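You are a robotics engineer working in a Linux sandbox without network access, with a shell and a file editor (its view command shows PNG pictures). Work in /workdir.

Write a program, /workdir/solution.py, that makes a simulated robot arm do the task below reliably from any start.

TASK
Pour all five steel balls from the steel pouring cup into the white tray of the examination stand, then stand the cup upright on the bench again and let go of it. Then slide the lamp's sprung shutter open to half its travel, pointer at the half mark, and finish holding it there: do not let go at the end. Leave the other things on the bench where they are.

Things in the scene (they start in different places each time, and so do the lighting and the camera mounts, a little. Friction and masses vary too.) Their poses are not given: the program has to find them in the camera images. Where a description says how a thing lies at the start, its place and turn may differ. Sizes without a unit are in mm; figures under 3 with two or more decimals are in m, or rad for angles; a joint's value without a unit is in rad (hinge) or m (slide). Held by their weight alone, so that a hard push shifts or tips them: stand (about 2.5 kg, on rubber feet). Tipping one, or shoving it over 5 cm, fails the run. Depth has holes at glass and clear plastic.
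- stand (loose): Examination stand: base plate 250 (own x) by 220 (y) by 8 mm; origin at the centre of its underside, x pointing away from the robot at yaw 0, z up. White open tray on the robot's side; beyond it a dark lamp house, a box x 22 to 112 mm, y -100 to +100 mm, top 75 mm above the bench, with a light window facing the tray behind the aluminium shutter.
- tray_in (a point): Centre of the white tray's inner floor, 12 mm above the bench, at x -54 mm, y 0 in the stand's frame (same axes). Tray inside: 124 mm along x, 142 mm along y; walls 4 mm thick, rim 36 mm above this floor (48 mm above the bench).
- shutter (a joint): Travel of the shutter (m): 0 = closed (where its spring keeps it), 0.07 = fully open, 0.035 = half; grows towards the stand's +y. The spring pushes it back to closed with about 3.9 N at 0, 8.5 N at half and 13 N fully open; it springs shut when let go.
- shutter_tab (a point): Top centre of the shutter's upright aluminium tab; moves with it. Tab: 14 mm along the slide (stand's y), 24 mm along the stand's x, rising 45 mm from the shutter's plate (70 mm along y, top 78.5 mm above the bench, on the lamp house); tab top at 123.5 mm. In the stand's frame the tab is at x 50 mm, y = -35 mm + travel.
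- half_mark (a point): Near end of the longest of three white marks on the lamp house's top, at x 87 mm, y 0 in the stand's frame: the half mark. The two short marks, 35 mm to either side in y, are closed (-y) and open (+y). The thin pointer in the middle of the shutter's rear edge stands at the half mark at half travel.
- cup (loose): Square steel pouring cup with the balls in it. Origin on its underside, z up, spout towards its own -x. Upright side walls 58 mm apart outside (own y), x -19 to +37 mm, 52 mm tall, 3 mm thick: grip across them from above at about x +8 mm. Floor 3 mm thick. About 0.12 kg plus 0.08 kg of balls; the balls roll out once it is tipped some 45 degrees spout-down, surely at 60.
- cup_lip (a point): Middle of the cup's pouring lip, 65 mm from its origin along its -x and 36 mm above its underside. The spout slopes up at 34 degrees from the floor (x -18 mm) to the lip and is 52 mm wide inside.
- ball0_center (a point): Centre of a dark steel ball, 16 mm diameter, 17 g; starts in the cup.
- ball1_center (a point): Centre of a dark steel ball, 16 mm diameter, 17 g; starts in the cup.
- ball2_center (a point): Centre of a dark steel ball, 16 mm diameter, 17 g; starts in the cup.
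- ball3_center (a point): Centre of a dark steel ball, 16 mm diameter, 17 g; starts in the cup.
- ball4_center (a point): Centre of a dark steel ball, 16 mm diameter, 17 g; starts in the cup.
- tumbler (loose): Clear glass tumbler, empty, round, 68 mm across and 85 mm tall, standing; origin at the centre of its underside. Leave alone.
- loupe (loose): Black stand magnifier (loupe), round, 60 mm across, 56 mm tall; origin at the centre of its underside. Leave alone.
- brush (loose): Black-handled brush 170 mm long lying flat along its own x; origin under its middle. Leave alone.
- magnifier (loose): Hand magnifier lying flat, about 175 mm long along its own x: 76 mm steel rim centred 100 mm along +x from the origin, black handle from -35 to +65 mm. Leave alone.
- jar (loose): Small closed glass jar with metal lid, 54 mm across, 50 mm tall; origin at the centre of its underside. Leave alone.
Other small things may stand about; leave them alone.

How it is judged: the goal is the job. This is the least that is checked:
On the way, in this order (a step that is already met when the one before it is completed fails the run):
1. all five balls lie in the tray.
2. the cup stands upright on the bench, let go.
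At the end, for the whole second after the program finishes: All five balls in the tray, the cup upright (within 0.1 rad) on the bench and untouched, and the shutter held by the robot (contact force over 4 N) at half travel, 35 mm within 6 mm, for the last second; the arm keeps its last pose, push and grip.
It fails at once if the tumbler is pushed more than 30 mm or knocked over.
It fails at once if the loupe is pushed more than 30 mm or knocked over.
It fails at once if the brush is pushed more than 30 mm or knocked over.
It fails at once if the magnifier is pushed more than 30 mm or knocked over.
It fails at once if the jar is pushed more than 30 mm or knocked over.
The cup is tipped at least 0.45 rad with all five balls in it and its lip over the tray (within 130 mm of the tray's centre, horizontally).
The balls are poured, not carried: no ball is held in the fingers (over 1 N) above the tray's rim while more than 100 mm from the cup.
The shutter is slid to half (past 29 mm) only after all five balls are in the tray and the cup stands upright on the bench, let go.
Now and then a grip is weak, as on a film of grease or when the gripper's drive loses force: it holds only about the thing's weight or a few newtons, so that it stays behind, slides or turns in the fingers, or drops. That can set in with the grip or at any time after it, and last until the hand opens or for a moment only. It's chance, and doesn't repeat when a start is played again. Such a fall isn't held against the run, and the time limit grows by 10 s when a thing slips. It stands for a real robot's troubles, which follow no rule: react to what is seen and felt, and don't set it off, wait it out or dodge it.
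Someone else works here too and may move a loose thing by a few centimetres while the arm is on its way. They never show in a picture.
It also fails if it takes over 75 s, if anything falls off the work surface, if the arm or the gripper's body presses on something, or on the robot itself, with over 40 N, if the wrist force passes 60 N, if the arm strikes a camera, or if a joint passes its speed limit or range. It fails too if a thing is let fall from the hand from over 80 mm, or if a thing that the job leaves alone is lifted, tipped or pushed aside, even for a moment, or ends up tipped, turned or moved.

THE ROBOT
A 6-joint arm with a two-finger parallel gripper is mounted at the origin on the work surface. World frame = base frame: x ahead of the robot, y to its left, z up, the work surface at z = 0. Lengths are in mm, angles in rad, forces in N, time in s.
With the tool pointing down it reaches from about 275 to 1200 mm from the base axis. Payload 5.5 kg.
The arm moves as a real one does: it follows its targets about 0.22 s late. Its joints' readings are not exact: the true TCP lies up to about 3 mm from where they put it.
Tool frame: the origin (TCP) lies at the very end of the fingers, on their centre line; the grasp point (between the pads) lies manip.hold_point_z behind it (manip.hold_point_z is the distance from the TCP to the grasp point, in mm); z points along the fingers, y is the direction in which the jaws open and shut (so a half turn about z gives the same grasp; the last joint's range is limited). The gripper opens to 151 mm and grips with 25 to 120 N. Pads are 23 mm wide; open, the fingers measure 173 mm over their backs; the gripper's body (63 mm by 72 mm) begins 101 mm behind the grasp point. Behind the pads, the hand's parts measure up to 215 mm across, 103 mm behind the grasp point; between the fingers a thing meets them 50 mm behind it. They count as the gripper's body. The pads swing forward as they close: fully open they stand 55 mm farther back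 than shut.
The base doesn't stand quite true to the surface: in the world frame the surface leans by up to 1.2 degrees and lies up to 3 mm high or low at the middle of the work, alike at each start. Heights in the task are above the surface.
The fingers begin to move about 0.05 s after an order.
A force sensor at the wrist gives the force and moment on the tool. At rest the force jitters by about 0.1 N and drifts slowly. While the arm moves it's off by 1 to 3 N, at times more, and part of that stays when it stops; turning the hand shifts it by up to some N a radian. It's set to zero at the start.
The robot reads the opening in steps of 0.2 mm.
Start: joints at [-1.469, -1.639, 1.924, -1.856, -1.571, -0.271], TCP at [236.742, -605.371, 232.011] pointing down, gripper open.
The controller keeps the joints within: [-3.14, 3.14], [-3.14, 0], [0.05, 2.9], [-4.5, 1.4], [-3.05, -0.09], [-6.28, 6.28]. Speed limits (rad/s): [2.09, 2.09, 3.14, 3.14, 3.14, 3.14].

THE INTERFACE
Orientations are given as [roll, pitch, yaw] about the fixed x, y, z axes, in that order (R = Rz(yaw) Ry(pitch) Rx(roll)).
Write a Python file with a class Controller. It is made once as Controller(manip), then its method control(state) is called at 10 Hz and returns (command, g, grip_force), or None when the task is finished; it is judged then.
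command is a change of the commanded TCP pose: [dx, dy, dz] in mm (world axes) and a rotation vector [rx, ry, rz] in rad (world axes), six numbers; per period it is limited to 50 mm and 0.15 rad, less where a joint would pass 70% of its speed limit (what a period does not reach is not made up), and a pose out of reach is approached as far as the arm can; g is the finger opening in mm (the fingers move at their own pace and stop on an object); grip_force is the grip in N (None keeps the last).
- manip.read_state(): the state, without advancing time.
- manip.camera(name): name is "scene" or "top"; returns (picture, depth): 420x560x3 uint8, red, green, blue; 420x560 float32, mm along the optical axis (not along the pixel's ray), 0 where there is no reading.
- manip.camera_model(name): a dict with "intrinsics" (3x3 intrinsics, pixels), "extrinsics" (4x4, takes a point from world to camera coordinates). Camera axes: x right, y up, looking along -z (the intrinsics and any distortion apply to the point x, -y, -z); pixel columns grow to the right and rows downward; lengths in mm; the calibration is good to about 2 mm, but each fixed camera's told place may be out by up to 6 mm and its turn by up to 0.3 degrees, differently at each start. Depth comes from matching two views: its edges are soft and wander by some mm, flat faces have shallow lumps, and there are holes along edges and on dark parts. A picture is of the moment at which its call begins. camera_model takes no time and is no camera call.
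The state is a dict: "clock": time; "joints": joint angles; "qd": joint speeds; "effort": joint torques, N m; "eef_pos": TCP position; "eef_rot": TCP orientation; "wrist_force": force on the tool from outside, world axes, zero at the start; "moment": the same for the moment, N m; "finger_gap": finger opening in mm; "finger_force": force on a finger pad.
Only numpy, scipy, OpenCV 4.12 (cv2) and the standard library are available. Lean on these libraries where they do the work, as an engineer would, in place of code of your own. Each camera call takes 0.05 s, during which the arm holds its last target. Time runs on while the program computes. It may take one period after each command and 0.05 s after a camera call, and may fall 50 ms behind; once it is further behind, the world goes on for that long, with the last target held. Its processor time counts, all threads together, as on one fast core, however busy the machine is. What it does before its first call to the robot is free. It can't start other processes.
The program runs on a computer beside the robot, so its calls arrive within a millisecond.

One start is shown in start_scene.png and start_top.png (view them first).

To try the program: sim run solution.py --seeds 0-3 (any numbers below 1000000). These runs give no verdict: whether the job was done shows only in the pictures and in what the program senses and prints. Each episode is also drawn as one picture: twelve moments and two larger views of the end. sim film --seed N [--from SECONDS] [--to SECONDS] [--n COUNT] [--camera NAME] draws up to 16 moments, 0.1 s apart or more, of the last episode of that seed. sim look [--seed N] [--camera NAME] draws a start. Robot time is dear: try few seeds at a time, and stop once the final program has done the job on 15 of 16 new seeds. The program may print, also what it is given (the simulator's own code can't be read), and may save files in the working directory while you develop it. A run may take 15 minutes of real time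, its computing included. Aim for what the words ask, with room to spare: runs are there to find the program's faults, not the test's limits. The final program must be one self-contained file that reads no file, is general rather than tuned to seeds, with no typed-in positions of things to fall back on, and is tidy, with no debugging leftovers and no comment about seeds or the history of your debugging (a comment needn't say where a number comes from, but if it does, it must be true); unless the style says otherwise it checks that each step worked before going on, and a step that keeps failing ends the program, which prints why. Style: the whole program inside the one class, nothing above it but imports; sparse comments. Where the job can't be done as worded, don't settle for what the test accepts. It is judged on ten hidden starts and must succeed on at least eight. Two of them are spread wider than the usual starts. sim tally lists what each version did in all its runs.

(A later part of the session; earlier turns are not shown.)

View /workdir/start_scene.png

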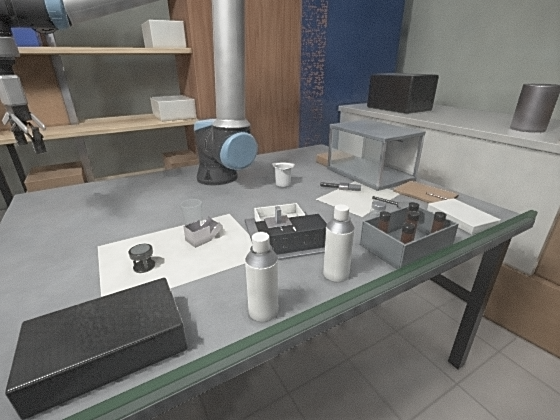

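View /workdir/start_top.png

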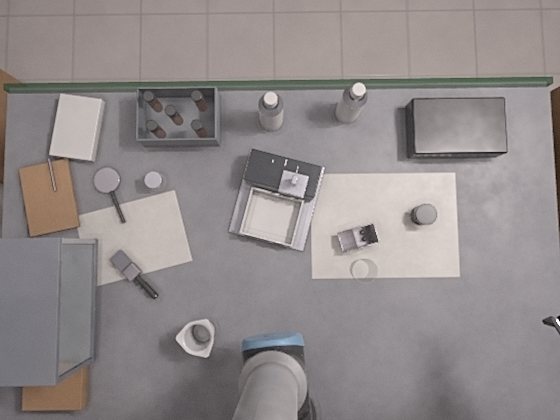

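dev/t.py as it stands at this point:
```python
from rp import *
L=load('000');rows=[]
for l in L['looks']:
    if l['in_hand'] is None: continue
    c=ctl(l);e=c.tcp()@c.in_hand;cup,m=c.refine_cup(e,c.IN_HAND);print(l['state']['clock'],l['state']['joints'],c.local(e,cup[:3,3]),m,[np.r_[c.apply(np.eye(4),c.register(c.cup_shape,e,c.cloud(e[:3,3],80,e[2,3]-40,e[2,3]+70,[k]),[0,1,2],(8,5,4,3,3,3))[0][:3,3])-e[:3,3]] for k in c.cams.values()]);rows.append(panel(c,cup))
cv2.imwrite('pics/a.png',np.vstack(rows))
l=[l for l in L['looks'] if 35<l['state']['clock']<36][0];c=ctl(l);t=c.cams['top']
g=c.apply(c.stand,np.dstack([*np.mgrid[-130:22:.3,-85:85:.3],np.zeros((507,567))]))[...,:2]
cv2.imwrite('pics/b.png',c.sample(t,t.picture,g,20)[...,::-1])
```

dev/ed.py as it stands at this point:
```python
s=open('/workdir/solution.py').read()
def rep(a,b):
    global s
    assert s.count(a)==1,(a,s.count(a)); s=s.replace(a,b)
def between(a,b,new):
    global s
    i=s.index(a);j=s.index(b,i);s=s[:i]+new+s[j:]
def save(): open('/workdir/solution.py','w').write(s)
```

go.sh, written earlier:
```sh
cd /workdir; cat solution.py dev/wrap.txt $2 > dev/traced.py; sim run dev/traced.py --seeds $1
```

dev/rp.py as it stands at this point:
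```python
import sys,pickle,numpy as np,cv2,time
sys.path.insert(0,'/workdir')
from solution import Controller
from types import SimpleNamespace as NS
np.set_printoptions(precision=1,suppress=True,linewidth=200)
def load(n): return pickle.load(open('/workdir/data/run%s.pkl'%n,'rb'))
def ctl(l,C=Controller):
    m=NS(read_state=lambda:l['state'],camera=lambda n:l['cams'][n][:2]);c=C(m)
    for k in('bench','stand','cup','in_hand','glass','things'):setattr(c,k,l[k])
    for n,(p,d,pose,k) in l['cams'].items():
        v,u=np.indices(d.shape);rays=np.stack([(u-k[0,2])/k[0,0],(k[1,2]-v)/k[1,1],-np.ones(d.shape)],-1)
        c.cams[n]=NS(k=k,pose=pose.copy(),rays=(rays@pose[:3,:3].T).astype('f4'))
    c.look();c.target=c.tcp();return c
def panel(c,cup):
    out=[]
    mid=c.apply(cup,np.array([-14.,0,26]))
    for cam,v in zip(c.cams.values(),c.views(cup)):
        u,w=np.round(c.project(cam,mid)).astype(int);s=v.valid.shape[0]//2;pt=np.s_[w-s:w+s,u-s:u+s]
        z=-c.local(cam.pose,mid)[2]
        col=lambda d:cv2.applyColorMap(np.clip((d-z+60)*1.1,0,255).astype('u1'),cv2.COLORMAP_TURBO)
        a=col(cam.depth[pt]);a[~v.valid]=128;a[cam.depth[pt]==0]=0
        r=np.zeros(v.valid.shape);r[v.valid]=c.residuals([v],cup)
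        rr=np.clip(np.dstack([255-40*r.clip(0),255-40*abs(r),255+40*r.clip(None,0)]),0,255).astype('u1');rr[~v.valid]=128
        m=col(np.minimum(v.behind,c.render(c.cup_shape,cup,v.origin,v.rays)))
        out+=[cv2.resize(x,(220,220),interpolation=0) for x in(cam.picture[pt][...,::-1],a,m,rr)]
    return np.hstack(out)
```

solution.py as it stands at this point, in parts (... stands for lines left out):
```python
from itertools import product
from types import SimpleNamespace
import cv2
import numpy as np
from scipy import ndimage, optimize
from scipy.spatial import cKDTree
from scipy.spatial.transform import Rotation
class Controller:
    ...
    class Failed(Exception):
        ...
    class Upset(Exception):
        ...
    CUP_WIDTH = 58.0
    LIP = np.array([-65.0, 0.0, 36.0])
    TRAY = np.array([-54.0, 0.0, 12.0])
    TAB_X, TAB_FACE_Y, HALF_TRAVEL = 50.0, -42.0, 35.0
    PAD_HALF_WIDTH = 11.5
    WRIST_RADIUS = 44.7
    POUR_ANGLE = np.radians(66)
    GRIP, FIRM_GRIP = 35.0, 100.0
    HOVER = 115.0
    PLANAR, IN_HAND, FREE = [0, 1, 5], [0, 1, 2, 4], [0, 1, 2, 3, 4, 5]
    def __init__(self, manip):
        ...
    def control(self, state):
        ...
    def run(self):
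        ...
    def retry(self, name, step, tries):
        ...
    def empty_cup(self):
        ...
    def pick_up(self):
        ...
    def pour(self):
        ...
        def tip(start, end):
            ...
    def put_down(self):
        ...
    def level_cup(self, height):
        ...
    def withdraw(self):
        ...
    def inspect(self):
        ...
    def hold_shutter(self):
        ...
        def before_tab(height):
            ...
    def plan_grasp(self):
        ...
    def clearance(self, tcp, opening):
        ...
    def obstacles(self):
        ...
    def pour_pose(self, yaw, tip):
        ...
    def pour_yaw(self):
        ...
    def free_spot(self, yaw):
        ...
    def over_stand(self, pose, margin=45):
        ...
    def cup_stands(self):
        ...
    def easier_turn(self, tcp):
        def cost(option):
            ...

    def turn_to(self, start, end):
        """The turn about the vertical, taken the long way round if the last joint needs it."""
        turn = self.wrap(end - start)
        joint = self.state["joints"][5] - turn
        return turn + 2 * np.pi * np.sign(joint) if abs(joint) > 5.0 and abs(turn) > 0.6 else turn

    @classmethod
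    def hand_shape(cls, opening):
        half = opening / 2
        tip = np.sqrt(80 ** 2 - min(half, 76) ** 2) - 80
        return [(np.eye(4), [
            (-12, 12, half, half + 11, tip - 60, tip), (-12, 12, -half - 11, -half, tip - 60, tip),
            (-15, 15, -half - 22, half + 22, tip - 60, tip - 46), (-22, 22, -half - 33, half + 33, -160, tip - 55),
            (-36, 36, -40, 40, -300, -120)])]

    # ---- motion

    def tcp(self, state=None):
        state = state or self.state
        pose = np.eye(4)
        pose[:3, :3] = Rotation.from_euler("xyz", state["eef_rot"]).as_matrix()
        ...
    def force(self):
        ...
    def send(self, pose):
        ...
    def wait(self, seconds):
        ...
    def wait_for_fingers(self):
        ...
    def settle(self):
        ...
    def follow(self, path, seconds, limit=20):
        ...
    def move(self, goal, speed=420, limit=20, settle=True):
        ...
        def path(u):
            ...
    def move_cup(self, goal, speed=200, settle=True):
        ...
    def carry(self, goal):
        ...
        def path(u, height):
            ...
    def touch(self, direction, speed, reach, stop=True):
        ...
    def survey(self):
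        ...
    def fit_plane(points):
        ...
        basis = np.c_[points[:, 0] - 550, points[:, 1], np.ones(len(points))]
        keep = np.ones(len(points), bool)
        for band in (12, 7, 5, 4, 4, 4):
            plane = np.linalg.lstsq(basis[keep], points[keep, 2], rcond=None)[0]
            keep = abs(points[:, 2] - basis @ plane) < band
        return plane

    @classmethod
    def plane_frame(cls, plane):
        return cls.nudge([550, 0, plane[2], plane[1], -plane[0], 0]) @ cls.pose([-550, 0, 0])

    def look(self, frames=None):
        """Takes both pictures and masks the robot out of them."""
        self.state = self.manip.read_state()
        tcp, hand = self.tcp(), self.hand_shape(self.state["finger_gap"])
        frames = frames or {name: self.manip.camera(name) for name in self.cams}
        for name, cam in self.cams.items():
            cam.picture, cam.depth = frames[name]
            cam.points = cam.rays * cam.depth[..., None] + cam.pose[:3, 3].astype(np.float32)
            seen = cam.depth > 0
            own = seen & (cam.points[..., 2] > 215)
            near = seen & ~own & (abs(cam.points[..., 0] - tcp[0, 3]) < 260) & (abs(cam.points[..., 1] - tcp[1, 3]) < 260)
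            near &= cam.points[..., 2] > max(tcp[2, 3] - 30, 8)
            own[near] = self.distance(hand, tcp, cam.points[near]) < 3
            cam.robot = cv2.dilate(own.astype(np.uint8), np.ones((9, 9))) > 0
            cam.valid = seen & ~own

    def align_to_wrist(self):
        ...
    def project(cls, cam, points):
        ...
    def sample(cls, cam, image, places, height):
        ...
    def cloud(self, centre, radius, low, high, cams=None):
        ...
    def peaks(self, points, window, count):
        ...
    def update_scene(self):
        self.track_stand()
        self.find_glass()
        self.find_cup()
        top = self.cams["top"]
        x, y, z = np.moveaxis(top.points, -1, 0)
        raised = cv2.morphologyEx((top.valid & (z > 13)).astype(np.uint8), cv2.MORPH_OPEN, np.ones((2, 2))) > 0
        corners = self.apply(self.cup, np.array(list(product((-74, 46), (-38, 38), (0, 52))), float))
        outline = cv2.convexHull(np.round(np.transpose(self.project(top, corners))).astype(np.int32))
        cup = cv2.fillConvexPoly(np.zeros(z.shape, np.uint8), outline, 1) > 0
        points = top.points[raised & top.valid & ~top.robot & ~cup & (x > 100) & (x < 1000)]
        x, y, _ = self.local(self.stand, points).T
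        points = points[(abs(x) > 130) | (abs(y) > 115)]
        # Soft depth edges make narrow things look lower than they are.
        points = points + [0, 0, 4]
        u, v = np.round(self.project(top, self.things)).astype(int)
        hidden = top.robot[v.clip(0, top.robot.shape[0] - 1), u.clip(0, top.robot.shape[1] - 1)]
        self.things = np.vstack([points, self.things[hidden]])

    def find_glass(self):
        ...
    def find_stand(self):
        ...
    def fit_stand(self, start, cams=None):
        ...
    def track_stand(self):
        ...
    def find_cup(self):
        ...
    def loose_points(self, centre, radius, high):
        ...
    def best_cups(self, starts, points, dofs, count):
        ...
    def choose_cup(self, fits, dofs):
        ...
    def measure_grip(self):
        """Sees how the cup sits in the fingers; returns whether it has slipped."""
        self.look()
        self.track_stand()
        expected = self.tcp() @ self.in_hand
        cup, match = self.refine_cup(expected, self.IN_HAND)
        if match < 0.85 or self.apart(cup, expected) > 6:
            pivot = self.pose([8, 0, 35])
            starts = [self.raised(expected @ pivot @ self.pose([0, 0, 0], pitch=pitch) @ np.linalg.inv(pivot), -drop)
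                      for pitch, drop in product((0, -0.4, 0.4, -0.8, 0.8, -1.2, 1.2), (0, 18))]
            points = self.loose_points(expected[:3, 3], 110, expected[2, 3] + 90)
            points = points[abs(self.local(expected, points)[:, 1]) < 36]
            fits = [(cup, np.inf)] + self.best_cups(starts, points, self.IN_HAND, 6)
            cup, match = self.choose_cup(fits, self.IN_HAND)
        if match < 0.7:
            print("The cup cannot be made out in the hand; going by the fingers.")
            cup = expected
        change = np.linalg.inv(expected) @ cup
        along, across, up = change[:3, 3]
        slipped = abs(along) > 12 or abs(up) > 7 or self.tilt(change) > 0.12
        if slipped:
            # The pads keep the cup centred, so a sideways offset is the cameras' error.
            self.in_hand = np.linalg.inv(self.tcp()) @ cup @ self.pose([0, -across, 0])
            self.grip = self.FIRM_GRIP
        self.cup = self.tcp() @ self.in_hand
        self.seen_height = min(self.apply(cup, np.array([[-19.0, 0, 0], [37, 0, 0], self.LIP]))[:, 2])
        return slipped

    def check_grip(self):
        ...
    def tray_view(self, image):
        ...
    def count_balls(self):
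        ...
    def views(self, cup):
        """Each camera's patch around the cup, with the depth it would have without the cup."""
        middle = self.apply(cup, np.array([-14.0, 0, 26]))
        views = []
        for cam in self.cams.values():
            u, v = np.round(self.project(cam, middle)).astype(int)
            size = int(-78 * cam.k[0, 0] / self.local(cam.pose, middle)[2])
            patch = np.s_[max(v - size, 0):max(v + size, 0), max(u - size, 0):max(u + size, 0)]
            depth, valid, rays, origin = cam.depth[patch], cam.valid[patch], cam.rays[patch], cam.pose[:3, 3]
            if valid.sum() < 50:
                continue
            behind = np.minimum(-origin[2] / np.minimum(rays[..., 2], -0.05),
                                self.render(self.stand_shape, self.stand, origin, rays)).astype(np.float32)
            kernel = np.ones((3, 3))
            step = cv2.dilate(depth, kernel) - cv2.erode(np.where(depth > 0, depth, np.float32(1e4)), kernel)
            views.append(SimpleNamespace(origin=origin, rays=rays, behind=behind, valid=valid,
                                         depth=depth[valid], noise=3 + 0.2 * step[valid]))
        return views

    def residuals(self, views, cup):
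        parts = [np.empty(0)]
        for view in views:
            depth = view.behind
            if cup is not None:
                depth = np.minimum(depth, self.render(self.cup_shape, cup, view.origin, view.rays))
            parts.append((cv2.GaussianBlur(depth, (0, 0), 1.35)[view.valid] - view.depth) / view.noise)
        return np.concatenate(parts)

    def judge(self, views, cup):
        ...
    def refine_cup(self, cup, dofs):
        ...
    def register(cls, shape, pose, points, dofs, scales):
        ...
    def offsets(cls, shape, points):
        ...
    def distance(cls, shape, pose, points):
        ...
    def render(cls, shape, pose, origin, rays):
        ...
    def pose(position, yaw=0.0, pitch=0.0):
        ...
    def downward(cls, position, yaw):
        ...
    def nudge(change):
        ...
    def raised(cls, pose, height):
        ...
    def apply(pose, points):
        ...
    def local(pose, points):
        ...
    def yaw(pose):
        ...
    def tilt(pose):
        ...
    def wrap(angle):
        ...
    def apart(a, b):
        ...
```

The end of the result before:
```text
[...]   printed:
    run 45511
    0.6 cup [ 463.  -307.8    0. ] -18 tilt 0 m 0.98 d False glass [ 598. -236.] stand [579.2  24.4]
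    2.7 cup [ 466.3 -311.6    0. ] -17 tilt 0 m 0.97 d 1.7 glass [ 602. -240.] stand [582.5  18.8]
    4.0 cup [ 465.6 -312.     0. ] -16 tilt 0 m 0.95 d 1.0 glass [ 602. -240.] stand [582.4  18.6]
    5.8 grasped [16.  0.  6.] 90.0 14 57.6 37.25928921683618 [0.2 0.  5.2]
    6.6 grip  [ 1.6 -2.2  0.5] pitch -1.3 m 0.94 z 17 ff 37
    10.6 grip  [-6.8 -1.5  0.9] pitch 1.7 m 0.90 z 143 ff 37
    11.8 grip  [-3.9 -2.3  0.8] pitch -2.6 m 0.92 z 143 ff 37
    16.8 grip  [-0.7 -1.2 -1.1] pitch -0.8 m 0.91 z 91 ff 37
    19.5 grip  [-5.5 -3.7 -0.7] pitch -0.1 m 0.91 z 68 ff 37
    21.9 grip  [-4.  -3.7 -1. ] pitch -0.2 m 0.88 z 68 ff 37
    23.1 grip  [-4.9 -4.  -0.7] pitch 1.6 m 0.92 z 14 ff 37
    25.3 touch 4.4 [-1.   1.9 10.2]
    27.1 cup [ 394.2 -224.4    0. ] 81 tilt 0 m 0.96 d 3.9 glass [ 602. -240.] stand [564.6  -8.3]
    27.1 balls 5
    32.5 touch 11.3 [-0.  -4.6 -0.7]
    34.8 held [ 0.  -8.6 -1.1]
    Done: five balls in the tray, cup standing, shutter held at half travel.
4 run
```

```bash
cd /workdir; ls -la data | grep run; cat > dev/t.py <<'E'
from rp import *
ims=[]
for n in('12332','38448','62459'):
    L=load(n);l=L['looks'][2];c=ctl(l);c.update_scene();t=c.cams['top']
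    th=c.things;th=th[np.hypot(*(th[:,:2]-c.cup[:2,3]).T)<200]
    v=cv2.applyColorMap(np.clip(t.points[...,2]+10,0,255).astype('u1'),cv2.COLORMAP_TURBO);v[t.robot]=v[t.robot]//2;v[t.depth==0]=0
    p=t.picture[...,::-1].copy();u,w=np.round(c.project(t,th)).astype(int);k=th[:,2]>62;p[w,u]=(0,255,0);p[w[k],u[k]]=(0,0,255)
    s=np.s_[160:340,300:500];ims.append(cv2.resize(np.vstack([p[s],v[s]]),None,fx=3,fy=3,interpolation=0))
cv2.imwrite('pics/a.png',np.hstack(ims))
E
python3 dev/t.py
```

View /workdir/pics/a.png

```text
-rw-r--r-- 1 agent agent 48909222 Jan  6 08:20 run000.pkl
-rw-r--r-- 1 agent agent 10621922 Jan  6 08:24 run12332.pkl
-rw-r--r-- 1 agent agent 44865821 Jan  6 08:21 run148.pkl
-rw-r--r-- 1 agent agent 48067116 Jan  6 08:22 run33364.pkl
-rw-r--r-- 1 agent agent 44789366 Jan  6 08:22 run38094.pkl
-rw-r--r-- 1 agent agent 10617458 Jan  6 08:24 run38448.pkl
-rw-r--r-- 1 agent agent 44770565 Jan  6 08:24 run39973.pkl
-rw-r--r-- 1 agent agent 48063200 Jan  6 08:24 run45511.pkl
-rw-r--r-- 1 agent agent 67108864 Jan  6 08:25 run49700.pkl
-rw-r--r-- 1 agent agent 44811707 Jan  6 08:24 run51801.pkl
-rw-r--r-- 1 agent agent 44813038 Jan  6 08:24 run58683.pkl
-rw-r--r-- 1 agent agent 44774099 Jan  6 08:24 run60482.pkl
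-rw-r--r-- 1 agent agent 44792365 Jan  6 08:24 run62459.pkl
-rw-r--r-- 1 agent agent 47986425 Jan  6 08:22 run63067.pkl
```

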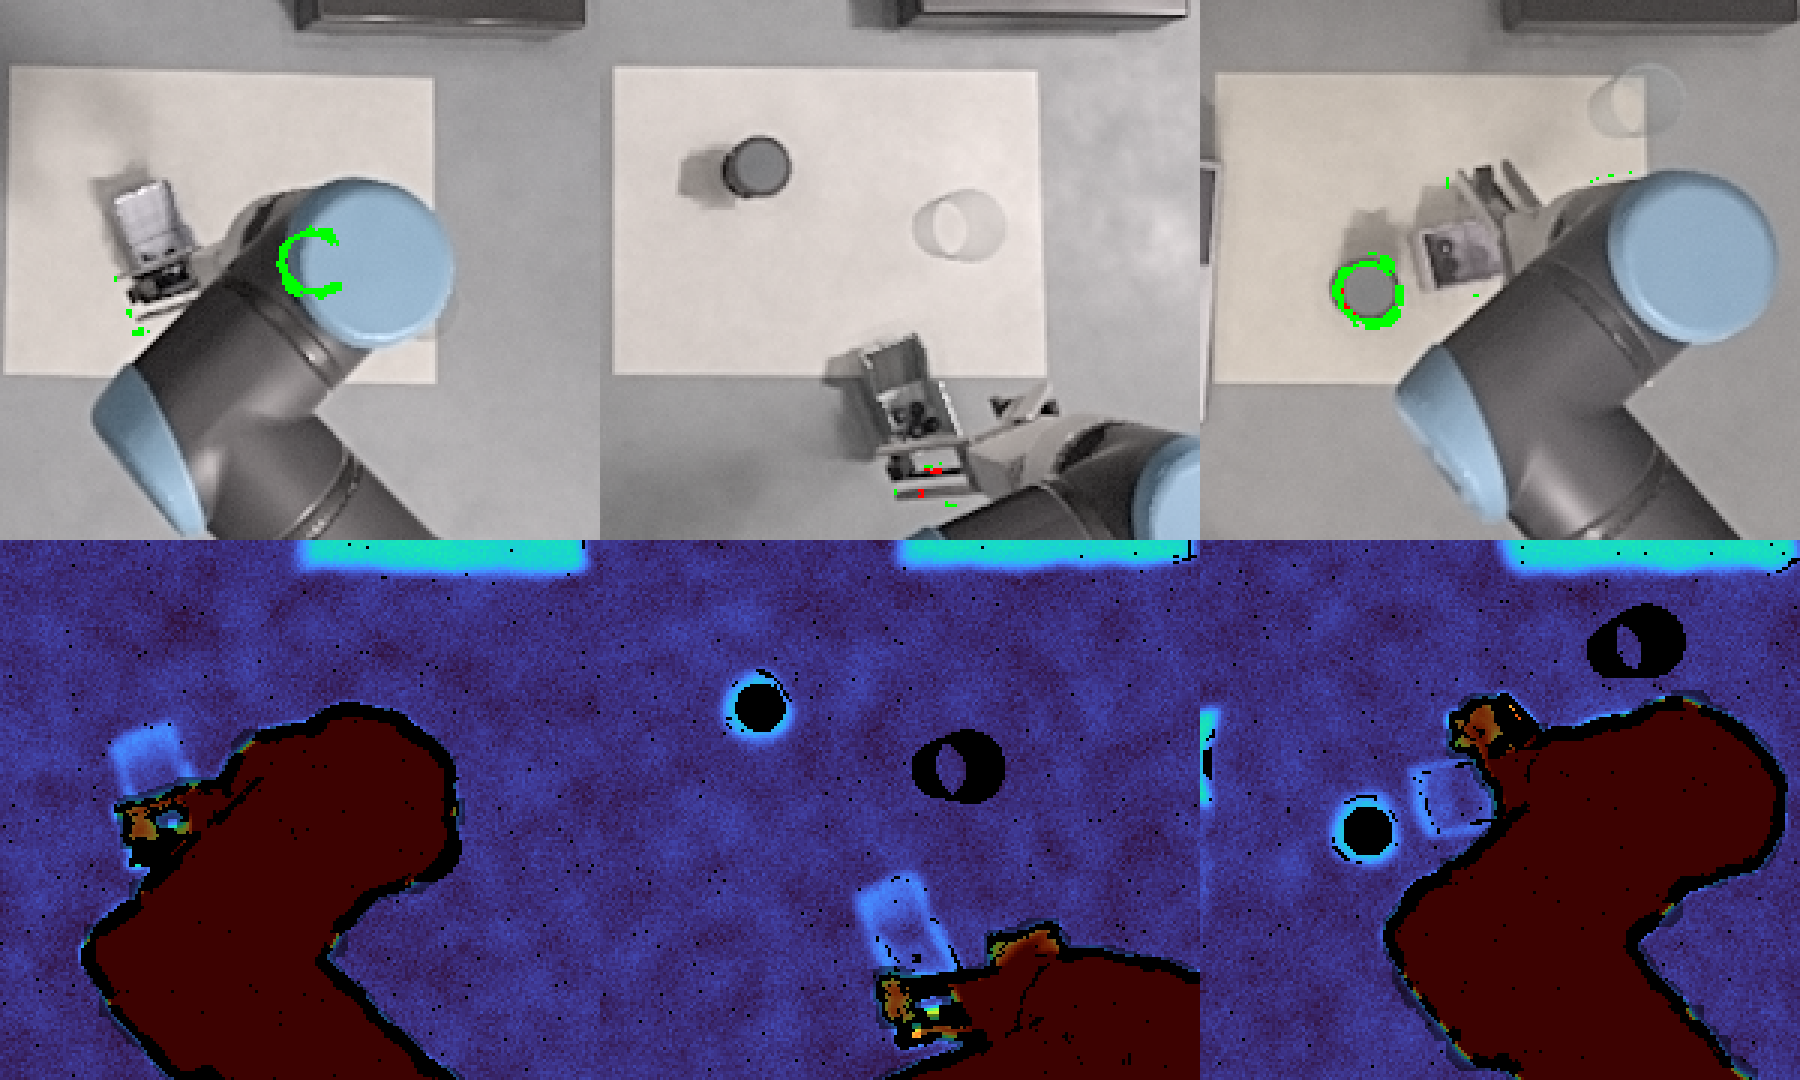

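```bash
cd /workdir; rm data/run49700.pkl; cat > dev/e.py <<'E'
from ed import *
rep('''            cam.robot = cv2.dilate(own.astype(np.uint8), np.ones((9, 9))) > 0
''','''            outline = self.outline(cam, tcp, hand[0][1])
            cam.robot = cv2.dilate((own | outline).astype(np.uint8), np.ones((15, 15))) > 0
''')
between("        corners = self.apply(self.cup","        points = top.points[raised","        cup = self.outline(top, self.cup, [(-74, 46, -38, 38, 0, 52)])\n")
rep('''    @classmethod
    def sample(''','''    @classmethod
    def outline(cls, cam, pose, boxes):
        """The pixels within the convex outline of the boxes."""
        corners = np.array([corner for box in boxes for corner in product(box[:2], box[2:4], box[4:])], float)
        pixels = np.round(np.transpose(cls.project(cam, cls.apply(pose, corners)))).astype(np.int32)
        return cv2.fillConvexPoly(np.zeros(cam.depth.shape, np.uint8), cv2.convexHull(pixels), 1) > 0

    @classmethod
    def sample(''')
save()
E
python3 dev/e.py
cat > dev/t.py <<'E'
from rp import *
import glob
from multiprocessing import Pool
cv2.setNumThreads(1)
LK=[(f,l) for f in sorted(glob.glob('data/run*.pkl')) if 'run000' not in f for l in pickle.load(open(f,'rb'))['looks'] if l['in_hand'] is not None]
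def mk(dil,kn,clip,mstep,sg):
  class C(Controller):
    def views(s,cup):
        saved={}
        for n,cam in s.cams.items():
            saved[n]=cam.valid
            if dil: cam.valid=cam.valid&~(cv2.dilate(((cam.depth>0)&~cam.valid).astype('u1'),np.ones((dil,dil)))>0)
        V=super().views(cup)
        for n,cam in s.cams.items(): cam.valid=saved[n]
        for v in V:
            z=np.linalg.norm(cup[:3,3]-v.origin)/np.linalg.norm(v.rays.mean((0,1)))
            st=(v.noise-3)/.2
            if clip: v.behind=np.minimum(v.behind,np.float32(z+clip));v.depth=np.minimum(v.depth,z+clip);st=np.minimum(st,clip)
            if mstep:
                m=cv2.GaussianBlur(np.minimum(v.behind,s.render(s.cup_shape,cup,v.origin,v.rays)),(0,0),1.35)
                st=np.maximum(st,mstep*cv2.morphologyEx(m,cv2.MORPH_GRADIENT,np.ones((3,3)))[v.valid])
            v.noise=3+kn*st
        return V
    def residuals(s,views,cup):
        parts=[]
        for view in views:
            d=view.behind
            if cup is not None:d=np.minimum(d,s.render(s.cup_shape,cup,view.origin,view.rays))
            parts.append((cv2.GaussianBlur(d,(0,0),sg)[view.valid]-view.depth)/view.noise)
        return np.concatenate(parts)
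  return C
def ev(p):
    C=mk(*p);E=[];rng=np.random.default_rng(0)
    for f,l in LK:
        c=ctl(l,C);c.track_stand();e=c.tcp()@c.in_hand
        cup,m=c.refine_cup(e@c.pose(rng.uniform(-2,2,3),0,rng.uniform(-.06,.06)),c.IN_HAND);cup,m=c.refine_cup(cup,c.IN_HAND);d=np.linalg.inv(e)@cup
        E.append([*d[:3,3],np.degrees(np.arctan2(-d[2,0],d[2,2])),m*100])
    E=np.array(E);return p,len(E),E.mean(0),E.std(0),abs(E[:,:4]).max(0),E[:,4].min().round()
P=[(0,.2,0,0,1.35),(3,.2,0,0,1.35),(5,.2,0,0,1.35),(0,.2,0,1,1.35),(3,.2,0,1,1.35),(3,.2,150,0,1.35),(3,.1,0,1,1.35),(3,.35,0,1,1.35),(3,.2,0,0,1.1),(3,.2,0,0,1.6),(3,.35,0,0,1.35),(3,.2,300,1,1.35)]
with Pool(4) as p:
    for r in p.map(ev,P):print(*r)
E
OMP_NUM_THREADS=1 python3 dev/t.py
```

```text
(0, 0.2, 0, 0, 1.35) 63 [-1.4 -1.6  0.2 -0.3 89.7] [2.7 1.6 1.4 1.6 4.4] [7.9 4.8 3.6 5.1] 76.0
(3, 0.2, 0, 0, 1.35) 63 [-1.7 -1.5 -0.   0.1 92.1] [2.8 1.6 1.5 1.6 4.5] [8.9 5.2 3.6 4.4] 79.0
(5, 0.2, 0, 0, 1.35) 63 [-1.7 -1.4 -0.1 -0.  92.6] [3.  1.6 1.6 1.9 4.8] [9.2 5.5 3.7 4.5] 79.0
(0, 0.2, 0, 1, 1.35) 63 [-1.3 -1.6  0.2 -0.2 95.3] [2.6 1.6 1.4 1.5 2. ] [7.6 4.8 3.6 3.7] 89.0
(3, 0.2, 0, 1, 1.35) 63 [-1.7 -1.4 -0.1  0.2 97.8] [2.6 1.6 1.4 1.4 1.4] [8.7 5.  4.2 4.4] 93.0
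(3, 0.2, 150, 0, 1.35) 63 [-1.5 -1.4 -0.  -0.1 93.7] [2.8 1.7 1.6 1.5 3. ] [8.3 5.  3.7 4.7] 86.0
(3, 0.1, 0, 1, 1.35) 63 [-1.6 -1.4 -0.1  0.1 91.7] [2.7 1.6 1.6 1.6 3.4] [8.8 4.9 4.5 4.3] 81.0
(3, 0.35, 0, 1, 1.35) 63 [-1.6 -1.5 -0.   0.1 99.6] [2.6 1.6 1.4 1.4 0.5] [8.7 4.9 4.1 4. ] 97.0
(3, 0.2, 0, 0, 1.1) 63 [-1.6 -1.2 -0.4  0.1 93.8] [2.5 1.5 1.4 1.6 3.1] [7.1 4.1 3.8 3.6] 86.0
(3, 0.2, 0, 0, 1.6) 63 [-1.6 -1.7  0.4  0.  88.8] [3.1 1.7 1.9 2.2 6.6] [9.8 5.7 6.2 6.9] 70.0
(3, 0.35, 0, 0, 1.35) 63 [-1.6 -1.5  0.   0.  95.4] [2.7 1.6 1.5 1.5 3.3] [8.4 4.7 5.1 3. ] 84.0
(3, 0.2, 300, 1, 1.35) 63 [-1.5 -1.4 -0.  -0.1 97.9] [2.7 1.6 1.5 1.5 1.3] [7.6 5.3 3.7 4.1] 93.0
```

```bash
cd /workdir; cat > dev/e.py <<'E'
from ed import *
rep('''            if valid.sum() < 50:
                continue
''','''            # Depth next to the hand or to a hole is smeared.
            kernel = np.ones((3, 3))
            valid = cv2.erode(valid.astype(np.uint8), kernel) > 0
            if valid.sum() < 50:
                continue
''')
rep('''            kernel = np.ones((3, 3))
            step = cv2.dilate(depth, kernel) - cv2.erode(np.where(depth > 0, depth, np.float32(1e4)), kernel)
''','''            step = cv2.morphologyEx(depth, cv2.MORPH_GRADIENT, kernel)
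''')
rep("(0, 0), 1.35)","(0, 0), 1.2)")
save()
E
python3 dev/e.py
cat > dev/t2.py <<'E'
from rp import *
import glob
from multiprocessing import Pool
cv2.setNumThreads(1)
LK=[(f,l) for f in sorted(glob.glob('data/run*.pkl')) if 'run000' not in f for l in pickle.load(open(f,'rb'))['looks'] if l['in_hand'] is not None]
class C(Controller):
    def refine_cup(s,c,d): s.rc=super().refine_cup(c,d); return s.rc
    def choose_cup(s,c,d): s.rc=super().choose_cup(c,d); return s.rc
def ev(i):
    f,l=LK[i];rng=np.random.default_rng(i);out=[]
    for k in range(4):
        c=ctl(l,C);true=c.tcp()@c.in_hand;pv=c.pose([8,0,35]);pi=dz=0
        if k:
            pi=rng.uniform(-1.1,1.1)*(k!=2);dz=rng.uniform(8,25)*(k!=1)
            c.in_hand=np.linalg.inv(c.tcp())@c.raised(true@pv@c.pose([0,0,0],0,pi)@np.linalg.inv(pv),dz)
        r=c.measure_grip();d=np.linalg.inv(true)@c.rc[0]
        out.append([i,k,r,*d[:3,3],np.degrees(np.arctan2(-d[2,0],d[2,2])),c.rc[1]*100,np.degrees(pi),dz,true[2,3]])
    return out
with Pool(4) as p:E=np.array(p.map(ev,range(len(LK))))
print('noslip',E[:,0,2].sum(),E[:,0,3:8].mean(0),E[:,0,3:8].std(0),abs(E[:,0,3:7]).max(0),E[:,0,7].min())
F=E.reshape(-1,E.shape[2]);bad=(abs(F[:,6])>6)|(abs(F[:,5])>6)|(abs(F[:,3])>11);print(len(F),bad.sum());print(F[bad])
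E
export OMP_NUM_THREADS=1; python3 dev/t2.py
```

```text
noslip 0.0 [-1.5 -1.2 -0.3 -0.  98.5] [2.6 1.4 1.7 1.8 1.9] [10.   4.2  4.6  5.6] 86.66666666666667
252 1
[[ 20.    3.    0.    3.4  -0.6   5.9  -8.2  95.8 -11.4   9.2 161. ]]
```

```bash
cd /workdir; sed -i 's/abs(along) > 12/abs(along) > 14/' solution.py; cat > dev/t.py <<'E'
exec(open('dev/off.py').read().split('for i,d')[0])
class C(Controller):
    def choose_cup(s,fits,dofs):
        R=[s.refine_cup(cup,dofs)[0] for cup,m in sorted(fits,key=lambda f:-f[1])[:12]];J=np.array([s.judge(s.views(r),r) for r in R]);b=J[:,0].argmax()
        o=[j for j,r in zip(J,R) if s.apart(r,R[b])>25];print(J[b],'others',np.max(o,0))
        return super().choose_cup(fits,dofs)
for i,d in enumerate(ds):
  c=C(M(d));c.state=d['state'];c.survey()
E
OMP_NUM_THREADS=1 python3 dev/t.py
sed -i 's/(c.picture,c.depth,/(c.picture,(c.depth*10).clip(0,65000).astype("u2"),/; s/things=s.things,/things=s.things.astype("f4"),/; s/        s.L\[.looks.\].append(/        s.L["looks"]=s.L["looks"][-25:]; s.L["looks"].append(/' dev/wrap.txt
sed -i "s/camera=lambda n:l\['cams'\]\[n\]\[:2\])/camera=lambda n:(l['cams'][n][0],l['cams'][n][1].astype('f4')\/np.float32(10 if l['cams'][n][1].dtype=='u2' else 1)))/" dev/rp.py
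(bash dev/go.sh 8; bash dev/go.sh 11-12) > o1.txt; grep -v -e align -e drawn o1.txt | cut -c1-220
```

```text
[972.57   1.  ] others [356.68   0.7 ]
[863.8   1. ] others [351.84   0.77]
[835.54   1.  ] others [274.17   0.67]
[690.3    0.99] others [251.01   0.72]
[906.16   0.96] others [279.11   0.7 ]
[897.72   0.98] others [292.56   0.73]
[923.66   1.  ] others [388.81   0.71]
[726.11   0.99] others [454.43   0.71]
[681.33   0.98] others [364.3   0.7]
[810.94   1.  ] others [285.51   0.73]
[997.31   1.  ] others [464.78   0.8 ]
[980.46   1.  ] others [441.32   0.72]
seed 8: ran (37.53 s, 0.73 s of it while the program computed)
  peaks (forces smoothed over 0.04 s; joint_speed as a share of its limit): {'wrist_N': 9.32, 'joint_speed': 0.53}; upsets: ['stand was moved 16 mm at 9.7 s']
  printed:
    run 17396
    0.6 cup [ 501.5 -238.6    0. ] -154 tilt 0 m 0.99 d False glass [ 458. -468.] stand [589.4 148.6]
    3.4 cup [ 500.8 -240.9    0. ] -157 tilt 0 m 1.00 d 3.1 glass [ 458.1 -471.2] stand [588.9 144.1]
    4.7 cup [ 500.5 -240.7    0. ] -157 tilt 0 m 1.00 d 0.8 glass [ 458.1 -471.2] stand [589.1 144.4]
    6.6 grasped [ 8. -0.  6.] 90.0 34 57.408 38.41964900493622 [-0.1  0.3  3.1]
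    7.4 grip  [ 0.4  2.9 -0.7] pitch 0.3 m 1.00 z 17 ff 38
    11.3 grip  [-7.4 -2.3 -1.5] pitch 0.1 m 0.99 z 98 ff 38
    12.4 grip  [-4.7 -2.4 -0.4] pitch -1.0 m 0.96 z 98 ff 38
    17.1 grip  [-4.2 -2.1  3.1] pitch 2.0 m 0.98 z 91 ff 39
    19.7 grip  [-7.  -2.1 -0.8] pitch -0.4 m 1.00 z 68 ff 38
    22.7 grip  [-2.9 -0.2 -0. ] pitch -0.9 m 0.99 z 93 ff 38
    24.1 grip  [-3.9 -1.   1. ] pitch -1.1 m 1.00 z 14 ff 38
    26.2 touch 3.6 [-0.6  1.7  7.1]
    28.0 cup [ 546.1 -155.     0. ] 99 tilt 0 m 1.00 d 5.0 glass [ 458. -468.] stand [598.6 157.3]
    28.0 balls 5
    33.8 touch 14.9 [ 1.2 -2.4 -0.4]
    36.1 held [-2.3 -7.9  1.8]
    Done: five balls in the tray, cup standing, shutter held at half travel.
1 run
seed 11: ran (40.46 s, 0.66 s of it while the program computed)
  peaks (forces smoothed over 0.04 s; joint_speed as a share of its limit): {'wrist_N': 10.38, 'joint_speed': 0.56}
  printed:
    run 18937
    0.6 cup [ 449.8 -507.6    0. ] -152 tilt 0 m 0.99 d False glass [ 410. -268.] stand [428.1 173.4]
    3.4 cup [ 453.2 -509.1    0. ] -152 tilt 0 m 1.00 d 0.8 glass [ 414. -272.] stand [431.3 172.1]
    4.7 cup [ 453.6 -508.5    0. ] -152 tilt 0 m 0.99 d 1.0 glass [ 414. -272.] stand [432.1 172.2]
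    6.5 grasped [ 8. -0.  6.] 90.0 100 57.408 38.71544301509857 [-0.2  0.1  3.6]
    7.3 grip  [0.8 0.2 0.3] pitch -0.8 m 0.99 z 17 ff 38
    13.1 grip  [-4.4  1.5 -0.5] pitch -3.0 m 0.98 z 143 ff 38
    18.1 grip  [-6.   3.5  0.9] pitch -0.2 m 0.99 z 91 ff 38
    20.7 grip  [-5.1  0.5 -1.4] pitch -2.4 m 0.96 z 68 ff 38
    24.8 grip  [-9.4  1.5 -3.1] pitch 3.8 m 1.00 z 93 ff 38
    26.2 grip  [-9.5  2.7 -3.8] pitch 4.3 m 1.00 z 14 ff 38
    29.3 touch 9.2 [-0.3  2.2 11.1]
    31.1 cup [ 246.3 -313.1    0. ] 77 tilt 0 m 0.97 d 7.2 glass [ 414. -272.] stand [431.6 173. ]
    31.1 balls 5
    36.7 touch 10.6 [-1.4 -4.   1.1]
    39.1 held [-3.1 -8.5  4.2]
    Done: five balls in the tray, cup standing, shutter held at half travel.
seed 12: ran (36.82 s, 0.72 s of it while the program computed)
  peaks (forces smoothed over 0.04 s; joint_speed as a share of its limit): {'wrist_N': 9.44, 'joint_speed': 0.55}
  printed:
    run 46523
    0.6 cup [ 352.8 -364.2    0. ] -158 tilt 0 m 1.00 d False glass [ 522. -404.] stand [567.4  59. ]
    3.5 cup [ 352.7 -372.8    0. ] -159 tilt 0 m 1.00 d 1.2 glass [ 522. -412.] stand [567.8  52.2]
    4.8 cup [ 352.7 -371.7    0. ] -158 tilt 0 m 1.00 d 1.3 glass [ 522. -412.] stand [567.9  52.2]
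    6.7 grasped [ 8. -0.  6.] 90.0 98 57.408 38.44209551811218 [-0.2  0.   3.5]
    7.6 grip  [ 0.7  2.3 -0.2] pitch -1.0 m 0.99 z 17 ff 38
    11.9 grip  [-10.1  -2.   -1.2] pitch 0.9 m 0.98 z 98 ff 38
    16.6 grip  [-7.7 -1.8  3.8] pitch 1.4 m 1.00 z 91 ff 38
    19.2 grip  [-8.9 -2.1 -0.1] pitch 0.0 m 1.00 z 68 ff 38
    22.0 grip  [-7.4  0.  -1.8] pitch 0.4 m 0.97 z 93 ff 38
    23.4 grip  [-7.5 -2.2 -1.1] pitch 0.7 m 0.99 z 14 ff 38
    25.8 touch 5.2 [-1.5  1.5  8.2]
    27.6 cup [ 416.9 -168.9    0. ] 80 tilt 0 m 0.99 d 6.7 glass [ 522. -412.] stand [567.9  52.6]
    27.6 balls 5
    33.0 touch 12.7 [-1.2 -4.3 -0.1]
    35.4 held [-0.3 -8.9 -0.6]
    Done: five balls in the tray, cup standing, shutter held at half travel.
2 run
```

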